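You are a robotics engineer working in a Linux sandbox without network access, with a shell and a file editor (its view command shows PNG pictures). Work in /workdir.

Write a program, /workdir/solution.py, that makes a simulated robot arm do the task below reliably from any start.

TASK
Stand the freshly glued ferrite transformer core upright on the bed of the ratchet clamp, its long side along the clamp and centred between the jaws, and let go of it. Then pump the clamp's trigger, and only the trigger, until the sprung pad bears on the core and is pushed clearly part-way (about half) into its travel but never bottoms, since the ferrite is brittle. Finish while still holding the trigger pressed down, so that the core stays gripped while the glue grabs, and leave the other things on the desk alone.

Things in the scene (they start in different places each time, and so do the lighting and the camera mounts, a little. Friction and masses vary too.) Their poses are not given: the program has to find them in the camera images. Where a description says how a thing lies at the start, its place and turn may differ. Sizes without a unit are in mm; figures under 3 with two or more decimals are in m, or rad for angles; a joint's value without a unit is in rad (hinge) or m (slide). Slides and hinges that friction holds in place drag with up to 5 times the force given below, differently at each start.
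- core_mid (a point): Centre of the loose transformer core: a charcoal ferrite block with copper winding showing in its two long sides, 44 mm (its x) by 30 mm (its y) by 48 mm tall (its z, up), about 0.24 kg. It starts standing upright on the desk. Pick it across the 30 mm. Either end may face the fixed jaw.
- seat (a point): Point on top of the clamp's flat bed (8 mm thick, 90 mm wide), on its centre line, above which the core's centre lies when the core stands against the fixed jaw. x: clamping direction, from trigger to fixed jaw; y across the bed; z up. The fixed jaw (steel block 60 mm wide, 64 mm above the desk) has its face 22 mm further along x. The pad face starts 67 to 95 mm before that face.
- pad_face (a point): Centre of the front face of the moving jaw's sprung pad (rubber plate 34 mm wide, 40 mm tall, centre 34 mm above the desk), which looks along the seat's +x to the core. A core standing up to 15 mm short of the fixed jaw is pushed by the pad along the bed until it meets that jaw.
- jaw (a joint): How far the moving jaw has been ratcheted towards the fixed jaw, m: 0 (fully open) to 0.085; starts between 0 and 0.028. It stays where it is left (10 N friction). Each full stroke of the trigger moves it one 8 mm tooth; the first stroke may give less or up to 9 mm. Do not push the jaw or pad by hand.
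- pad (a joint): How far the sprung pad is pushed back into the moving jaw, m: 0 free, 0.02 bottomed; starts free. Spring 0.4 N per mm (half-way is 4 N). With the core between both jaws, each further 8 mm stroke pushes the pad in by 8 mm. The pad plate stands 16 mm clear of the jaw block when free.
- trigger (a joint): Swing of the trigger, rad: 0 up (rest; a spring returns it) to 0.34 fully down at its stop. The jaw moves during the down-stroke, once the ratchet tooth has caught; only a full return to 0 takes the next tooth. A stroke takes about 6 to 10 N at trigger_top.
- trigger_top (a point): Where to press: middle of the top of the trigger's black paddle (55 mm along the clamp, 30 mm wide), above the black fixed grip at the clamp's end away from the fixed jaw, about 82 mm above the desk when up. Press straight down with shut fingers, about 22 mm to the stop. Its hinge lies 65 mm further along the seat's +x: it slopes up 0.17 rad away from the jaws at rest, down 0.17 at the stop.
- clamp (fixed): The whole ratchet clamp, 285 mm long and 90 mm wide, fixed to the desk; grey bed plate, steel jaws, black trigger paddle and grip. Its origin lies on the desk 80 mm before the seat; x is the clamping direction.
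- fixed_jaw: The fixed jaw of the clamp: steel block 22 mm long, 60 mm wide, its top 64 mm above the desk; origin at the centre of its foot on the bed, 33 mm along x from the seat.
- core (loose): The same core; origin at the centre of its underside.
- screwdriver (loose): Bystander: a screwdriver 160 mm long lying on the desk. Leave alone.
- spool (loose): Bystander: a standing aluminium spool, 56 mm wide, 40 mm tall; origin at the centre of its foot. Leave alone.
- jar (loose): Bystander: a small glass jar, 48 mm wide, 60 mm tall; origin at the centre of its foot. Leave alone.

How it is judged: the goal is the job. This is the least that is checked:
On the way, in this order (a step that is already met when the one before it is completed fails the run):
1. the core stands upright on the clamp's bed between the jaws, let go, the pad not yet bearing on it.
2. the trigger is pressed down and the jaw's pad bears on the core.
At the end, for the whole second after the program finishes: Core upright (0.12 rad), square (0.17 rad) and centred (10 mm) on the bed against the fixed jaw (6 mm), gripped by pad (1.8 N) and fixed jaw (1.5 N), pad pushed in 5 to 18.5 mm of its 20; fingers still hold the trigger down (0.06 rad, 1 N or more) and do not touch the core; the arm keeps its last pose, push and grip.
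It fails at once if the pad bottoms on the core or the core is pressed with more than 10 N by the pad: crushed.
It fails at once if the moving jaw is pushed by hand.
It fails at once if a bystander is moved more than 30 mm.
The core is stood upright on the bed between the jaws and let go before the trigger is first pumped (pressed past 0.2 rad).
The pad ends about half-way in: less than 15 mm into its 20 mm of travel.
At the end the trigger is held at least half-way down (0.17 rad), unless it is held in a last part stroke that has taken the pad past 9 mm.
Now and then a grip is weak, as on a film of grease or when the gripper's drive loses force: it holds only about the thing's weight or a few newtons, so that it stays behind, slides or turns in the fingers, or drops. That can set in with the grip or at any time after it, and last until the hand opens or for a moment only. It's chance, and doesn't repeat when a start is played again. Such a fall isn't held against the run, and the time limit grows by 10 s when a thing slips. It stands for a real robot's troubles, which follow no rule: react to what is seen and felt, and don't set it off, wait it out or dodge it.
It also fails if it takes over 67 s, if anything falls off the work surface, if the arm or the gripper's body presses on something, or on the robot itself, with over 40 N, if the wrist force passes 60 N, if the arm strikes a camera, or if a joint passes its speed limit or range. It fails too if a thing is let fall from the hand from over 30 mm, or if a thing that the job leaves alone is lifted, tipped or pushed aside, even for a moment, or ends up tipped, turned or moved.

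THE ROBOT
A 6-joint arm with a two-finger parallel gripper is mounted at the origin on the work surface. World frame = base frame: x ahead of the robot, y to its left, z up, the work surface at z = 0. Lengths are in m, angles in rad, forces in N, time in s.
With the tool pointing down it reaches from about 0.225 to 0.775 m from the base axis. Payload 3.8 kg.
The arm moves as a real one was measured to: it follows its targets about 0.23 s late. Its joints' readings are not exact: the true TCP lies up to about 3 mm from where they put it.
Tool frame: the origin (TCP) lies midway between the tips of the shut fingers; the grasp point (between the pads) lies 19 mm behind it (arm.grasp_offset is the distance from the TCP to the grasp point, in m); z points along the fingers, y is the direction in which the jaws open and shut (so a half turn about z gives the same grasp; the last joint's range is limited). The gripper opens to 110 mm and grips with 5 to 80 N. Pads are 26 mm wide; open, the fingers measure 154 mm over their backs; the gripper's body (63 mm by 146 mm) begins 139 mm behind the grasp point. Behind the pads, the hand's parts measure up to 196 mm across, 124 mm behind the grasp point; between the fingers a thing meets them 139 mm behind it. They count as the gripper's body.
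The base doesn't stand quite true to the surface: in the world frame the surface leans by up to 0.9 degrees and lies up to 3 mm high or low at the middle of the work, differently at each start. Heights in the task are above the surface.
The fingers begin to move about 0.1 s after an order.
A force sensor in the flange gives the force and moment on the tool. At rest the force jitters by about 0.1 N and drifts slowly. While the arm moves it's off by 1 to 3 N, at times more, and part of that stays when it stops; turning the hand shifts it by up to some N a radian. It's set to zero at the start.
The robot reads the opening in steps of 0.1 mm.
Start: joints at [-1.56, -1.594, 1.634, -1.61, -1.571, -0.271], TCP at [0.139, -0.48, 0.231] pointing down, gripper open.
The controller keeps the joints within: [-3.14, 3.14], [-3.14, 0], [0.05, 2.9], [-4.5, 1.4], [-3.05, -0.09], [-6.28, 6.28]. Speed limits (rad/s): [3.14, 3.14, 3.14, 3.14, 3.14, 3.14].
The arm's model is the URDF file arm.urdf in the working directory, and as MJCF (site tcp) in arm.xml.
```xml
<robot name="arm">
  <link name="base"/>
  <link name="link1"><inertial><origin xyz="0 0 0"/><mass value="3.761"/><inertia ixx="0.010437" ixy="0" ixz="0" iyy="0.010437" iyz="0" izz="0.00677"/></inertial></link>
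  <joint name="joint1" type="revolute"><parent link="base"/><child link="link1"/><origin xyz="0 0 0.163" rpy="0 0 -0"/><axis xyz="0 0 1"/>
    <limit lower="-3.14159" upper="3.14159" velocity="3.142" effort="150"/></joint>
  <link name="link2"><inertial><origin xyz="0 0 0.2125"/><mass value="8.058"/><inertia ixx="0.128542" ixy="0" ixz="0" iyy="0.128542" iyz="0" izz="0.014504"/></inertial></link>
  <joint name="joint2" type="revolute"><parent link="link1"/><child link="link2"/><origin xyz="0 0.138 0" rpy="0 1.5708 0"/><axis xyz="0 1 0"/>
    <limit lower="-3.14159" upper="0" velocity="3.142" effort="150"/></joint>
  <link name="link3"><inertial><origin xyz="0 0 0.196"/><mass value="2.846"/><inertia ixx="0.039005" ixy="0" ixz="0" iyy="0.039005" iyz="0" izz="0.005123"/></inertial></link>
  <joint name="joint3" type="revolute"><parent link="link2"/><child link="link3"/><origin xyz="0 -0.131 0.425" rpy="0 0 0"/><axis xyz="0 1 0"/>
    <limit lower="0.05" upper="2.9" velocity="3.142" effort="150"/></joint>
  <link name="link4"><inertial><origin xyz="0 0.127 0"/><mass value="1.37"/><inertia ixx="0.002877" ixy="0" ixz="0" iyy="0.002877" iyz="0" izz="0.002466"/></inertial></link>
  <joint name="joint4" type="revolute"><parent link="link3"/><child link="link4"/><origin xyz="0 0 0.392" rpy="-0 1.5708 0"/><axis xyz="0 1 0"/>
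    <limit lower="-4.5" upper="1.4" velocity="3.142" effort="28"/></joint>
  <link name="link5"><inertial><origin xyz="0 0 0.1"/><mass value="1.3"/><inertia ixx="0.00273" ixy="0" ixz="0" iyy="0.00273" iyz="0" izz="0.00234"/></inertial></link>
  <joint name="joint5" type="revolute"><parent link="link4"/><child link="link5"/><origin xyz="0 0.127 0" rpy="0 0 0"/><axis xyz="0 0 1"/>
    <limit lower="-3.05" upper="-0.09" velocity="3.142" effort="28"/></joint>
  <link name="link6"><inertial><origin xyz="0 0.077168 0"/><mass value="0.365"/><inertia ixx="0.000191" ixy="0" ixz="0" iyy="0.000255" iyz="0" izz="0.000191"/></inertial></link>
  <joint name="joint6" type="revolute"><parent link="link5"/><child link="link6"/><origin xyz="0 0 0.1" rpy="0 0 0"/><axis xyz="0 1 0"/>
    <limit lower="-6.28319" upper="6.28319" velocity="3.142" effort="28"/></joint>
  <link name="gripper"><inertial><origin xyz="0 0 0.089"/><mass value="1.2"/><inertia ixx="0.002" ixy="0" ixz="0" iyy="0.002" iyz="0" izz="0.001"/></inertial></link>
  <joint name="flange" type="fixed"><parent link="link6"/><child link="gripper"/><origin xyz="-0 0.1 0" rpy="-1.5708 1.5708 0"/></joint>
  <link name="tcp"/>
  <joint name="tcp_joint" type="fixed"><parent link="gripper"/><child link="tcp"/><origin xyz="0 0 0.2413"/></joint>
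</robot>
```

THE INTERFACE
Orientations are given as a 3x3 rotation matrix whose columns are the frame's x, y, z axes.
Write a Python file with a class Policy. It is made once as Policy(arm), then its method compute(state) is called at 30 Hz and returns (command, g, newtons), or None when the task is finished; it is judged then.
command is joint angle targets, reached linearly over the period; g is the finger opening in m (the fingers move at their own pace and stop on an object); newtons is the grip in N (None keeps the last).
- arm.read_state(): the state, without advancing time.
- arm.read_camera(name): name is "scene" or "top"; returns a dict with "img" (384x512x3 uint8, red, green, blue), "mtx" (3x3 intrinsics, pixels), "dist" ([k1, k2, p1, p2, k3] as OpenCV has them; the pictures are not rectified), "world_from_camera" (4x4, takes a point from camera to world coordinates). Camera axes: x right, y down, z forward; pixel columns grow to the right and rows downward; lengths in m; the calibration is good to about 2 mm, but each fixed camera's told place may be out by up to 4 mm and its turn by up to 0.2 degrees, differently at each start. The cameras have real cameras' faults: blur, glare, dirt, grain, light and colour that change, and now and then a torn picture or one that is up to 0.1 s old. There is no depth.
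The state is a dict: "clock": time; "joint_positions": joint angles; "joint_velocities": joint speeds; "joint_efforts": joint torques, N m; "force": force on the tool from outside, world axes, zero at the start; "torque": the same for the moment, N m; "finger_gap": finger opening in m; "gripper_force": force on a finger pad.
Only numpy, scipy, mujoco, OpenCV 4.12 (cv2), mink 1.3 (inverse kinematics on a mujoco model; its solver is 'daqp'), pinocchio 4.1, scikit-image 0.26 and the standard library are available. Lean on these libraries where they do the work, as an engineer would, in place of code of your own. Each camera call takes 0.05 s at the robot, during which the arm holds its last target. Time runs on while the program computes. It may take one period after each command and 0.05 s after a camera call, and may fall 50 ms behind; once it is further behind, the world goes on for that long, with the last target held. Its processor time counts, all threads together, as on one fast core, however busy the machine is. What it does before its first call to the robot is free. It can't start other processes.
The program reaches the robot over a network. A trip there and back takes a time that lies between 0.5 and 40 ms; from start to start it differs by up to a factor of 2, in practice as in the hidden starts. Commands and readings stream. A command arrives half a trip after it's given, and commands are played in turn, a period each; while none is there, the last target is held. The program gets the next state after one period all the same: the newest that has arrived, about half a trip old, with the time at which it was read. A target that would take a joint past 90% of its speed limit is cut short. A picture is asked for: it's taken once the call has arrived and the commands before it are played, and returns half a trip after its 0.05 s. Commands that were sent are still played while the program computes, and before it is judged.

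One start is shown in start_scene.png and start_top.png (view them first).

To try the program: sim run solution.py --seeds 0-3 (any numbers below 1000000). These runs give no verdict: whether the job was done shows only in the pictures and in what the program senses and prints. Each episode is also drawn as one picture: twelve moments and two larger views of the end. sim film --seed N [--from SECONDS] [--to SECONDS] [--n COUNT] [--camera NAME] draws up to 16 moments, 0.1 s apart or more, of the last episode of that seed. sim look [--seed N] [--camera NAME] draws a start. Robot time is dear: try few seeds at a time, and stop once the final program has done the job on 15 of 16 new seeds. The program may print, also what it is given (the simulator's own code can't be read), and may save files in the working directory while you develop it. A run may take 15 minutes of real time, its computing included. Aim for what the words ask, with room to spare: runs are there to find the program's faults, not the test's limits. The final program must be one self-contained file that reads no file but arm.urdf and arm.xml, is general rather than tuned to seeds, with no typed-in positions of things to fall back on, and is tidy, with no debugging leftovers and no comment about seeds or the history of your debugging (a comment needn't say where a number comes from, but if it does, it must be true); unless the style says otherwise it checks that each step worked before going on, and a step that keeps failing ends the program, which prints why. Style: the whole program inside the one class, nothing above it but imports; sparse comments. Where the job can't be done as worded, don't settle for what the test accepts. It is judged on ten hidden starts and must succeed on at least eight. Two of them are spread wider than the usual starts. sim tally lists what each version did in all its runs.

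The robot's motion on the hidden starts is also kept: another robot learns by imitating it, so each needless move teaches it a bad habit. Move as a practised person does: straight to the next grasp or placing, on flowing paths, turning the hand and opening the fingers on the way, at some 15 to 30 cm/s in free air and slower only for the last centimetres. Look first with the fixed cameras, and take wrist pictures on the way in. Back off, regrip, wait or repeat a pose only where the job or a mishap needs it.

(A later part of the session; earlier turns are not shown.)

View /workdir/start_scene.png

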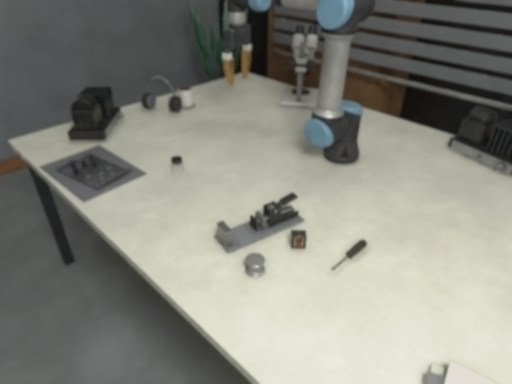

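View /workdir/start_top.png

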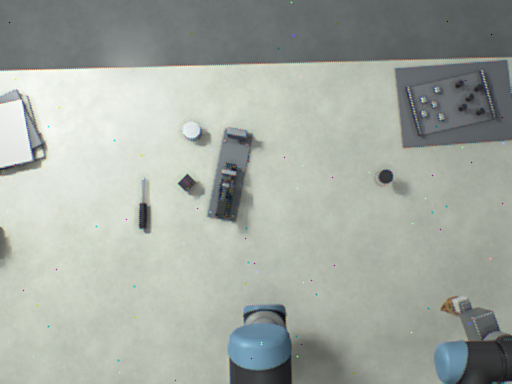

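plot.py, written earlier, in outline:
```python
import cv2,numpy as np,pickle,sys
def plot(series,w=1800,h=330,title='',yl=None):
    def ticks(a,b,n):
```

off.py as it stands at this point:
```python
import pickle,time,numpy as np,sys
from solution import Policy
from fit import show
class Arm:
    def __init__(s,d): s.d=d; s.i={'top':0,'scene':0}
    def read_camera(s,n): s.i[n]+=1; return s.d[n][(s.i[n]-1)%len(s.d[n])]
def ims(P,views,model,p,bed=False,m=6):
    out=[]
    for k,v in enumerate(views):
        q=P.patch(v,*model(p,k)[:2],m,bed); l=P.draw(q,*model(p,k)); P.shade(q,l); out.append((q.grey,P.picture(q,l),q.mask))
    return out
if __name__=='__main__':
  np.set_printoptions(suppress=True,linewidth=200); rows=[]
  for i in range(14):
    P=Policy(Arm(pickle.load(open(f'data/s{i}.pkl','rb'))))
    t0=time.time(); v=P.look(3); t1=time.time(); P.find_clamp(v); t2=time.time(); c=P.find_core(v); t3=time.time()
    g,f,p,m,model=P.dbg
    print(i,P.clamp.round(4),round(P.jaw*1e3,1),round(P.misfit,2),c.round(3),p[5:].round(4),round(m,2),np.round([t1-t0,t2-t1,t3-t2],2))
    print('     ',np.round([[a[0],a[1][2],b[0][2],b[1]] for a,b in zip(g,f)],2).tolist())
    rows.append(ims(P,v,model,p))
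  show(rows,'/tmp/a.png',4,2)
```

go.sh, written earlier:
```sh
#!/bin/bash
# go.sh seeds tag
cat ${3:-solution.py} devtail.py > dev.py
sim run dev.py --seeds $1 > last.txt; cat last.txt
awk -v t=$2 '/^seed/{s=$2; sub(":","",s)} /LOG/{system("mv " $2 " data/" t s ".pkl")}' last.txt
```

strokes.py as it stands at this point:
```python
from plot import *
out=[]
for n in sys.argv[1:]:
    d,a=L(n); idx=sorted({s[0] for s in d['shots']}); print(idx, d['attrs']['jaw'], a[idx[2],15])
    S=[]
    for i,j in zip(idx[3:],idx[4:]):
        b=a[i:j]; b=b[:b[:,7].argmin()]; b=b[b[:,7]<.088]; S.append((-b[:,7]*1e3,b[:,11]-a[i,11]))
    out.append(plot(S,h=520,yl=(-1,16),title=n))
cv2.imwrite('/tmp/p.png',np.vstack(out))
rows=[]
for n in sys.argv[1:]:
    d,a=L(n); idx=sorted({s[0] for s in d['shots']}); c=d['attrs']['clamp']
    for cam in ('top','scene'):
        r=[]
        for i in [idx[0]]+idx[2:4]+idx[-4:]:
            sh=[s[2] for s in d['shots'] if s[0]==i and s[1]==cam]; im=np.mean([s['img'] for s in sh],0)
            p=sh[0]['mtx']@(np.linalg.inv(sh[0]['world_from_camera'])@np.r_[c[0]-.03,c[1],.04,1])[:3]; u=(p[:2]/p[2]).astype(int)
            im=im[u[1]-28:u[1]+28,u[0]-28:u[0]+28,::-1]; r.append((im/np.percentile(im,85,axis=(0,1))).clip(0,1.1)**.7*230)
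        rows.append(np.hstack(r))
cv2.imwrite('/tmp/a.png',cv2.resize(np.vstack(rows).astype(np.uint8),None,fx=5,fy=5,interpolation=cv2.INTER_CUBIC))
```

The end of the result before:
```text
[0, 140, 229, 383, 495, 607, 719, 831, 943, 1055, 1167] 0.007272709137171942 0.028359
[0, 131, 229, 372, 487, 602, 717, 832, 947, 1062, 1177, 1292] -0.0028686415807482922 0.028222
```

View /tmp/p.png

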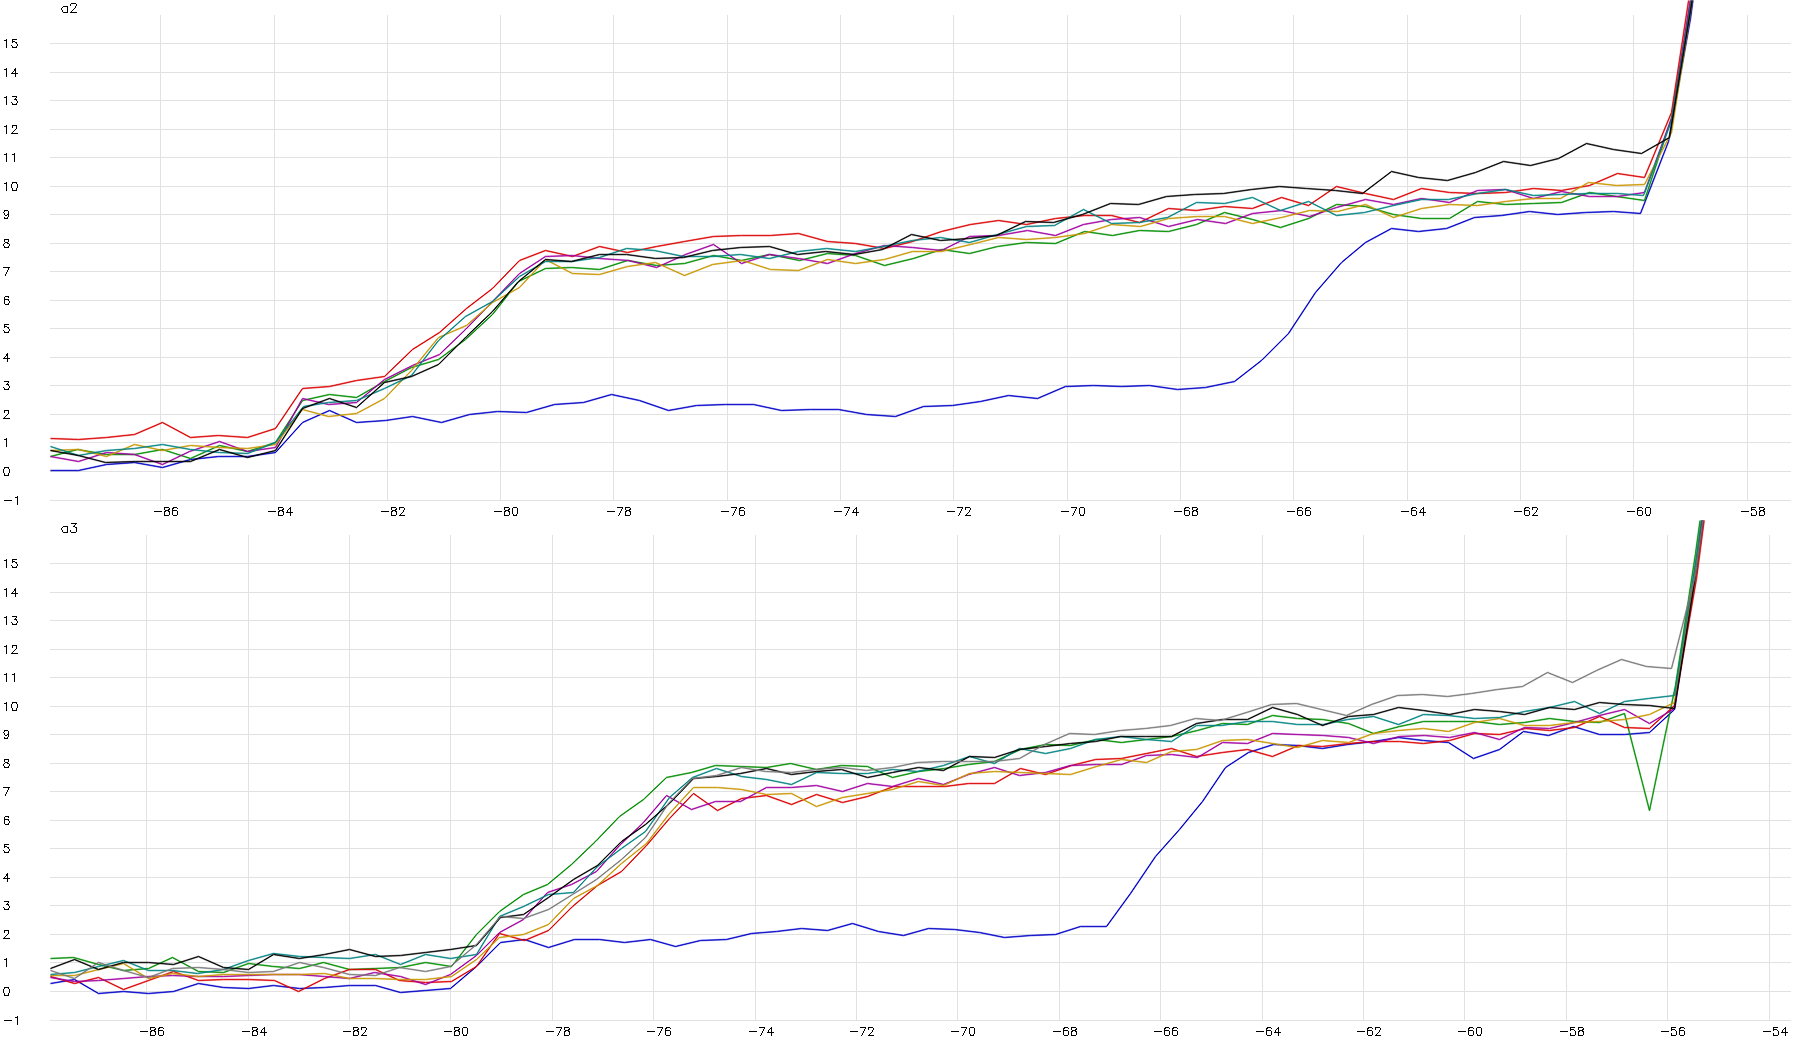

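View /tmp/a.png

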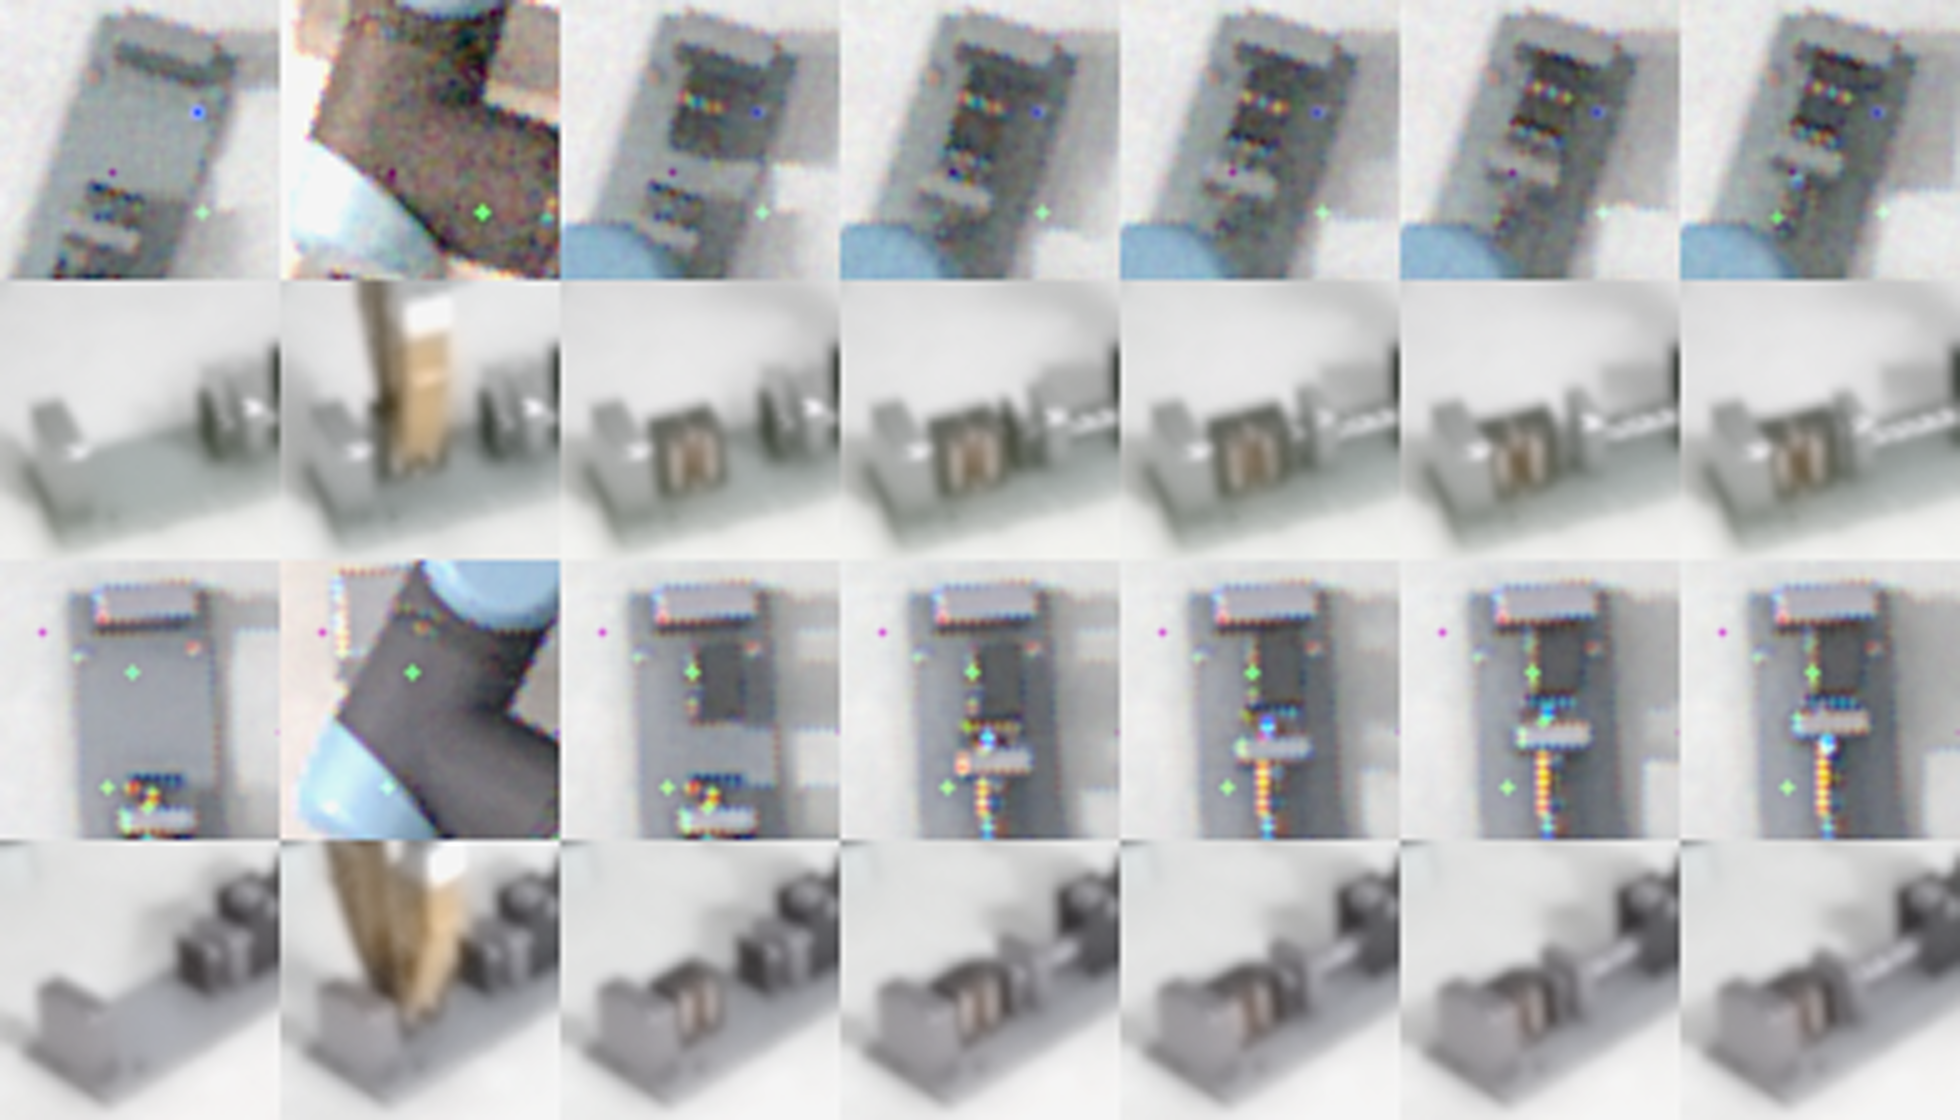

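```bash
cd /workdir; cat > ident.py <<'E'
from plot import *
from scipy.optimize import least_squares
from scipy.signal import lsim
for n in ('a2','a3'):
    d,a=L(n); print(np.diff(a[:40,0]).round(3))
    a=a[5:135]; t=a[:,0]; tt=np.arange(t[0],t[-1],.002)
    def f(p):
        r=[]
        for k in (1,2):
            u=np.interp(tt-p[0],t,a[:,1+k]); u0=u[0]
            y=lsim(([1],np.polymul([p[1],1],[p[2],1])),u-u0,tt-tt[0])[1]+u0
            r.append((np.interp(t,tt,y)-a[:,5+k])[25:])
        return np.concatenate(r)*1e3
    s=least_squares(f,[.08,.1,.03],bounds=(.001,1)); print(s.x,np.std(s.fun))
    d,a=L(n); i=a[:,11]>12; print('k',np.polyfit((a[i,7]-a[i,3])*1e3,a[i,11],1)); j=a[:,11].argmax(); print((a[j-14:j+3][:,[3,7,11,9,10,5,6]]*[1e3,1e3,1,1,1,1e3,1e3]).round(1))
E
python3 ident.py
cat > cal.py <<'E'

class Policy(Policy):
    def job(self):
        self.planned.update(self.state["joint_positions"])
        self.target = self.hand()
        views = self.look(3)
        self.find_clamp(views)
        top = self.on_clamp(self.TRIGGER)
        self.gap = 0
        yield from self.move([top + 0.07 * self.UP, top + 0.008 * self.UP], self.nearest(self.clamp[3], self.target[3]))
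        yield from self.wait(0.4)
        self.look(3)
        stop = None
        for k in range(13):
            zero = self.state["force"][2]
            last = self.jaw + 0.008 * k > 0.072
            while self.state["force"][2] - zero < 13 and self.target[2] > top[2] - 0.032:
                slow = self.target[2] < (top[2] - 0.017 if stop is None else stop + 0.001)
                self.target[2] -= (0.008 if slow else 0.012 if last else 0.025 if k == 0 else 0.05) * self.DT
                yield
            z = self.hand()[2]
            print(k, round(z * 1e3, 1))
            stop = stop or z
            yield from self.move([np.r_[top[:2], stop + 0.029]], self.target[3])
            yield from self.wait(0.3)
            self.look(3)
            if z > stop + 0.002: break
E
cat solution.py cal.py > /tmp/cal.py; ./go.sh 4-6 c /tmp/cal.py
```

```text
[0.617 0.033 0.033 0.033 0.033 0.033 0.033 0.033 0.033 0.033 0.033 0.033
 0.033 0.033 0.033 0.033 0.033 0.033 0.033 0.033 0.033 0.033 0.033 0.033
 0.033 0.033 0.033 0.033 0.033 0.033 0.033 0.033 0.033 0.033 0.033 0.033
 0.033 0.033 0.033]
[0.13799927 0.12734198 0.001     ] 0.46219280372728233
k [ 0.07924531 33.47830254]
[[ 56.   60.3   9.3  -4.3   3.  488.8 -16.6]
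 [ 55.5  59.8   9.4  -4.3   2.9 488.8 -16.6]
 [ 55.   59.3  12.1  -5.    2.8 488.8 -16.6]
 [ 55.   59.   16.7  -6.6   3.4 488.9 -16.6]
 [ 55.   58.6  21.4  -8.5   3.9 488.9 -16.6]
 [ 55.   58.3  26.2 -10.7   4.3 489.  -16.6]
 [ 55.   58.   30.7 -12.5   4.9 489.1 -16.6]
 [ 55.   57.8  34.5 -14.2   5.2 489.1 -16.7]
 [ 55.   57.7  37.7 -15.8   5.6 489.2 -16.7]
 [ 55.   57.5  39.5 -16.6   6.  489.2 -16.7]
 [ 55.   57.4  41.5 -17.4   6.4 489.2 -16.7]
 [ 55.   57.4  42.9 -18.1   6.5 489.3 -16.7]
 [ 55.5  57.3  44.2 -18.8   6.8 489.3 -16.7]
 [ 56.8  57.3  44.8 -19.2   6.7 489.3 -16.7]
 [ 59.1  57.2  45.7 -19.5   6.8 489.3 -16.7]
 [ 62.2  57.3  45.4 -19.4   7.  489.3 -16.7]
 [ 66.2  57.3  43.6 -19.    6.7 489.3 -16.7]]
[0.55  0.033 0.033 0.033 0.033 0.033 0.033 0.033 0.033 0.033 0.033 0.033
 0.033 0.033 0.033 0.033 0.033 0.033 0.033 0.033 0.033 0.033 0.033 0.033
 0.033 0.033 0.033 0.033 0.033 0.033 0.033 0.033 0.033 0.033 0.033 0.033
 0.033 0.033 0.033]
[0.10552335 0.12421918 0.03517431] 0.6275988257973372
k [ 0.0801745  32.70893918]
[[  52.1   56.4    9.5   -5.1    0.7  408.2 -170.9]
 [  51.6   55.9    9.6   -4.6    0.8  408.2 -170.9]
 [  51.6   55.4   14.4   -6.2    1.4  408.3 -170.9]
 [  51.6   55.1   19.1   -7.9    2.3  408.3 -171. ]
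 [  51.6   54.7   24.4   -9.1    3.8  408.4 -171.1]
 [  51.6   54.5   29.1  -10.9    4.6  408.4 -171.1]
 [  51.6   54.2   32.9  -12.4    5.5  408.5 -171.2]
 [  51.6   54.    36.1  -13.6    6.3  408.5 -171.2]
 [  51.6   53.9   38.8  -14.1    6.8  408.6 -171.2]
 [  51.6   53.8   40.5  -15.     7.5  408.6 -171.3]
 [  51.6   53.7   42.   -15.5    7.8  408.6 -171.3]
 [  52.    53.7   43.   -15.8    7.8  408.7 -171.3]
 [  53.4   53.6   43.9  -16.3    8.5  408.7 -171.3]
 [  55.6   53.6   44.5  -16.5    8.4  408.7 -171.3]
 [  58.7   53.6   44.8  -16.5    8.6  408.7 -171.3]
 [  62.7   53.7   42.7  -16.     8.2  408.6 -171.3]
 [  67.6   53.9   37.8  -14.9    6.9  408.6 -171.3]]
seed 4: ran (25.67 s, 0.18 s of it while the program computed)
  peaks (forces smoothed over 0.04 s; joint_speed as a share of its limit): {'wrist_N': 22.58, 'joint_speed': 0.23}
  printed:
    0 63.2
    1 63.5
    2 63.5
    3 63.5
    4 63.5
    5 63.5
    6 63.5
    7 63.5
    8 78.7
    LOG data/run_1799217018547775107.pkl
seed 5: ran (28.28 s, 0.17 s of it while the program computed)
  peaks (forces smoothed over 0.04 s; joint_speed as a share of its limit): {'wrist_N': 25.68, 'joint_speed': 0.24}
  printed:
    0 58.2
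    1 58.4
    2 58.4
    3 58.4
    4 58.4
    5 58.4
    6 58.4
    7 58.1
    8 58.2
    9 72.7
    LOG data/run_1799217023983112016.pkl
seed 6: ran (27.94 s, 0.16 s of it while the program computed)
  peaks (forces smoothed over 0.04 s; joint_speed as a share of its limit): {'wrist_N': 24.0, 'joint_speed': 0.26}
  printed:
    0 63.3
    1 63.4
    2 63.4
    3 63.4
    4 63.4
    5 63.4
    6 63.4
    7 63.4
    8 63.5
    9 77.8
    LOG data/run_1799217026223663356.pkl
seed 4 drawn, picture: /workdir/pics/film_19_4.png
seed 5 drawn, picture: /workdir/pics/film_19_5.png
seed 6 drawn, picture: /workdir/pics/film_19_6.png
3 run
```

```bash
cd /workdir; cat > st2.py <<'E'
from plot import *
out=[]
for n in sys.argv[1:]:
    d,a=L(n); idx=sorted({s[0] for s in d['shots']}); print(idx, d['attrs']['jaw'])
    S=[]
    for i,j in zip(idx[1:],idx[2:]):
        b=a[i:j]; b=b[:b[:,7].argmin()]; S.append((-b[:,7]*1e3,b[:,11]-a[i,11]))
    out.append(plot(S,h=400,yl=(-1,16),title=n))
cv2.imwrite('/tmp/p.png',np.vstack(out))
E
python3 st2.py c4 c5 c6
```

View /tmp/p.png

```text
[0, 79, 151, 201, 251, 301, 351, 401, 451, 553, 613] 0.017720135720550385
[0, 81, 163, 213, 263, 313, 363, 413, 463, 514, 617, 679] 0.013203985734776174
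[0, 85, 152, 202, 252, 302, 352, 402, 452, 502, 604, 666] 0.015609560028725081
```

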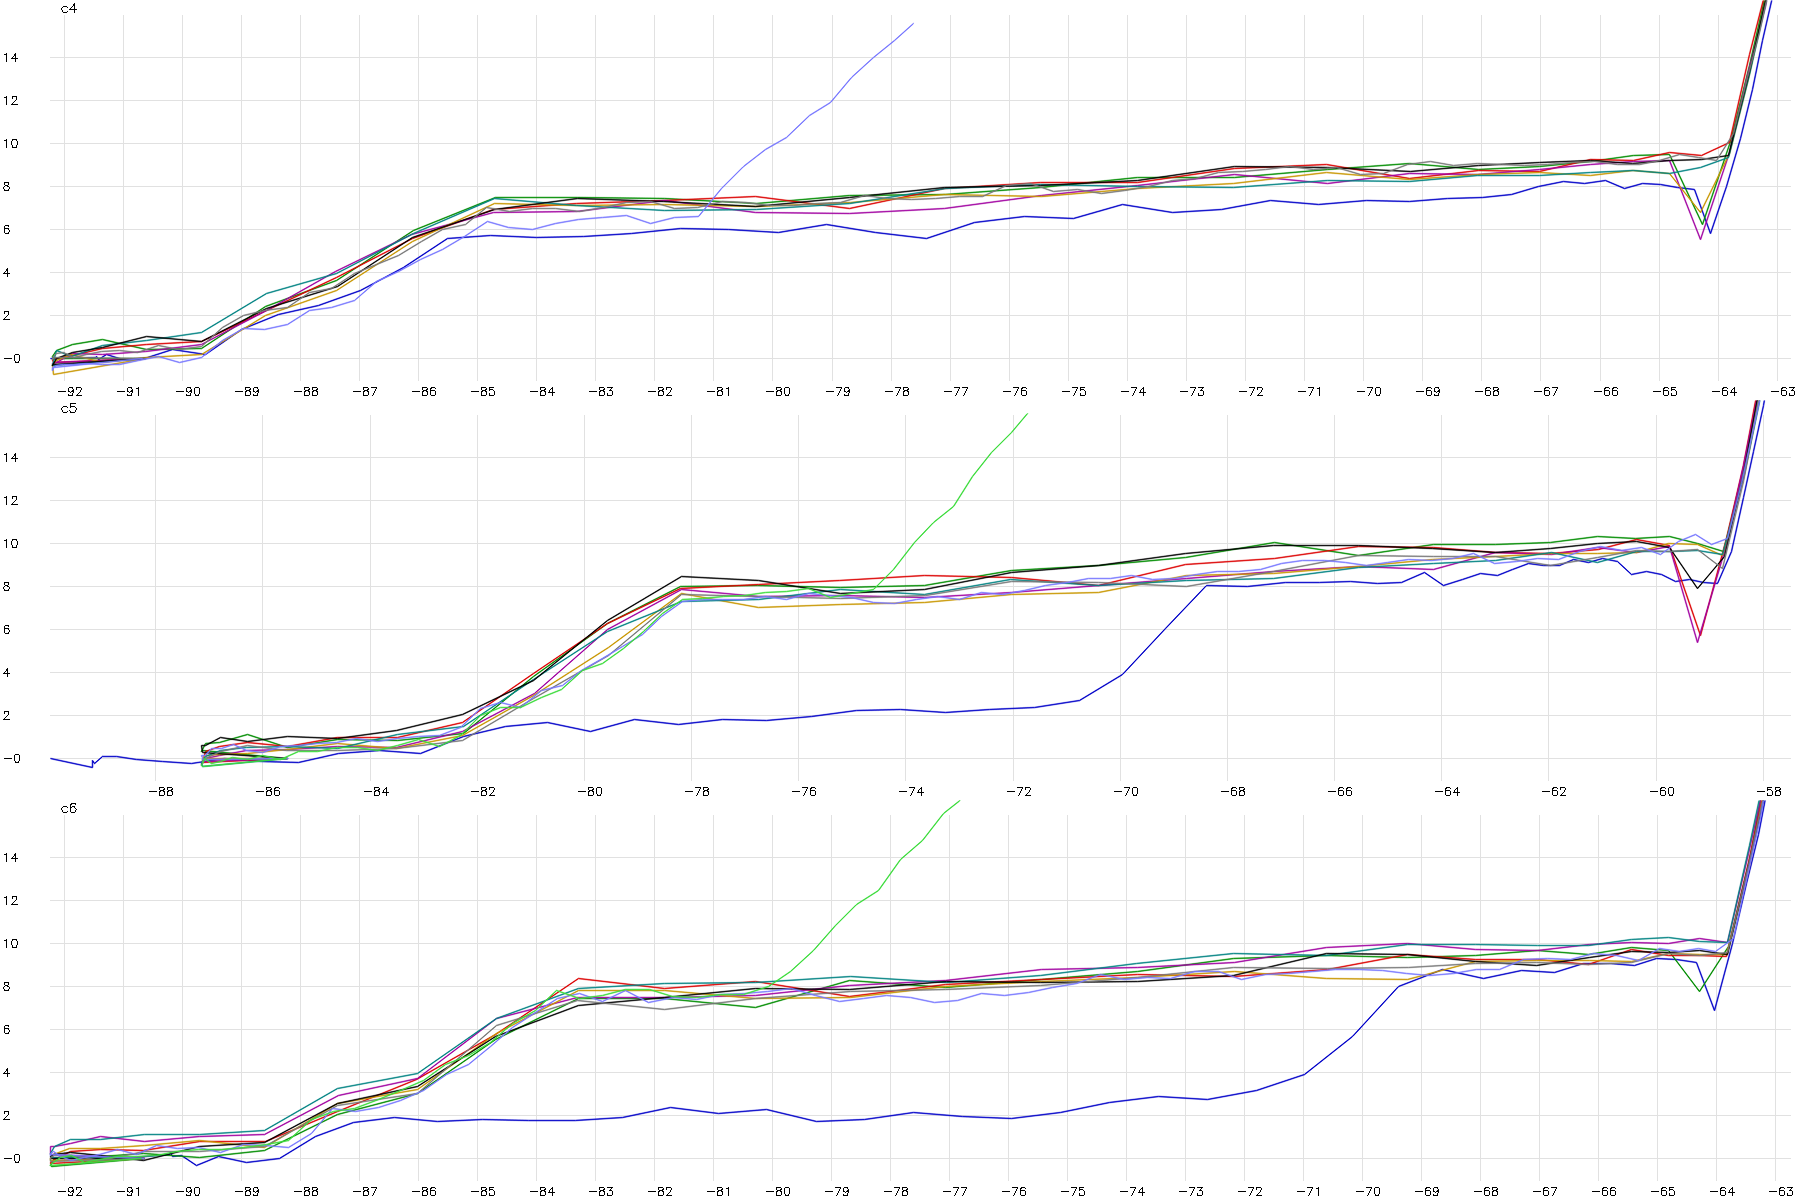

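```bash
cd /workdir; cat > ev.py <<'E'
from off import *
from plot import L,plot
import cv2
np.set_printoptions(suppress=True,linewidth=200)
def looks(n):
    d,a=L(n); out=[]
    for i in sorted({s[0] for s in d['shots']}):
        out.append(({c:[s[2] for s in d['shots'] if s[0]==i and s[1]==c] for c in ('top','scene')},a[min(i,len(a)-1),5:9]))
    return out
TR=dict(a2=[9.5,None,None,9.5]+list(11.5+8*np.arange(7)),a3=[0,None,None,0]+list(3.5+8*np.arange(8)),c4=[19.5,19.5]+list(27.5+8*np.arange(5)),c5=[15.5,15.5]+list(19.5+8*np.arange(6)),c6=[17.3,17.3]+list(19.5+8*np.arange(6)))
if __name__=='__main__':
  rows=[];pl=[]
  for n,tr in TR.items():
    ls=looks(n); P=Policy(Arm(ls[0][0])); P.find_clamp(P.look(3)); ser=[[],[]]
    for (d,h),j in zip(ls,tr):
        if j is None or (n[0]=='a' and d is ls[0][0]): continue
        P.arm=Arm(d); vs=P.look(1)
        def model(p,k):
            b=P.clamp_boxes(p[0])
            if n[0]=='a': b=np.vstack([b,P.core_boxes()@P.turn(p[3]).T+[p[1],p[2],.008]])
            else: b[2:4,:,0]+=max(0,p[0]-.051)*np.array([[1]*8,[0]*4+[1]*4])
            return b,P.clamp_seen[k],P.light
        p=[(j-2.2)/1e3,-.008 if j<50 else 0,0,0]
        pts=[P.patch(v,*model(p,k)[:2],4,True) for k,v in enumerate(vs)]
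        if n[0]=='a':
            p,m=P.fit(pts,model,p,[0,.0015,.0015,.07],[1,1,1,1],8); print(n,j,(p*1e3).round(1),m)
            if j in(9.5,0,51.5,59.5): rows.append(ims(P,vs,model,p,True,4))
        ds=np.arange(-20,20.1,1)
        for k,q in enumerate(pts):
            q.weight=1
            c=np.array([np.log1p((P.shade(q,P.draw(q,*model(np.r_[(j+x)/1e3,p[1:]],k)))/.08)**2).sum() for x in ds]); ser[k].append((ds,c-c.min()))
    pl.append(np.hstack([plot(s,900,250,n,(0,150)) for s in ser]))
  cv2.imwrite('/tmp/p.png',np.vstack(pl)); show(rows,'/tmp/a.png',3,1)
E
export OMP_NUM_THREADS=1 OPENBLAS_NUM_THREADS=1; python3 ev.py
```

View /tmp/p.png

View /tmp/a.png

```text
a2 9.5 [ 7.3 -9.5  1.3 32.3] 0.5560931
a2 11.5 [ 9.3 -9.4  1.2 12.6] 0.55946505
a2 19.5 [ 17.3 -10.1   1.4   8.1] 0.57910454
a2 27.5 [ 25.3 -10.9   1.5 -14.1] 0.5818094
a2 35.5 [33.3 -9.5  1.5 10.2] 0.5791752
a2 43.5 [41.3 -7.8  1.5 17.2] 0.5917036
a2 51.5 [ 49.3   0.5   0.5 -11.6] 0.60663134
a2 59.5 [ 57.3   0.    0.8 -40.1] 0.6123146
a3 0 [ -2.2 -13.8  -5.3 -10.3] 0.5769945
a3 3.5 [  1.3 -13.7  -5.4   1.4] 0.5825201
a3 11.5 [  9.3 -13.4  -5.2   6.2] 0.5935534
a3 19.5 [ 17.3 -13.8  -5.1   1.6] 0.60848737
a3 27.5 [ 25.3 -14.5  -4.9   8.8] 0.61907446
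a3 35.5 [ 33.3 -13.8  -5.4   2.1] 0.6286676
a3 43.5 [ 41.3  -7.9  -6.2 -39.9] 0.63322854
a3 51.5 [ 49.3  -2.   -6.3 -56.6] 0.63816226
a3 59.5 [57.3 -0.8 -5.7 38.5] 0.633343
```

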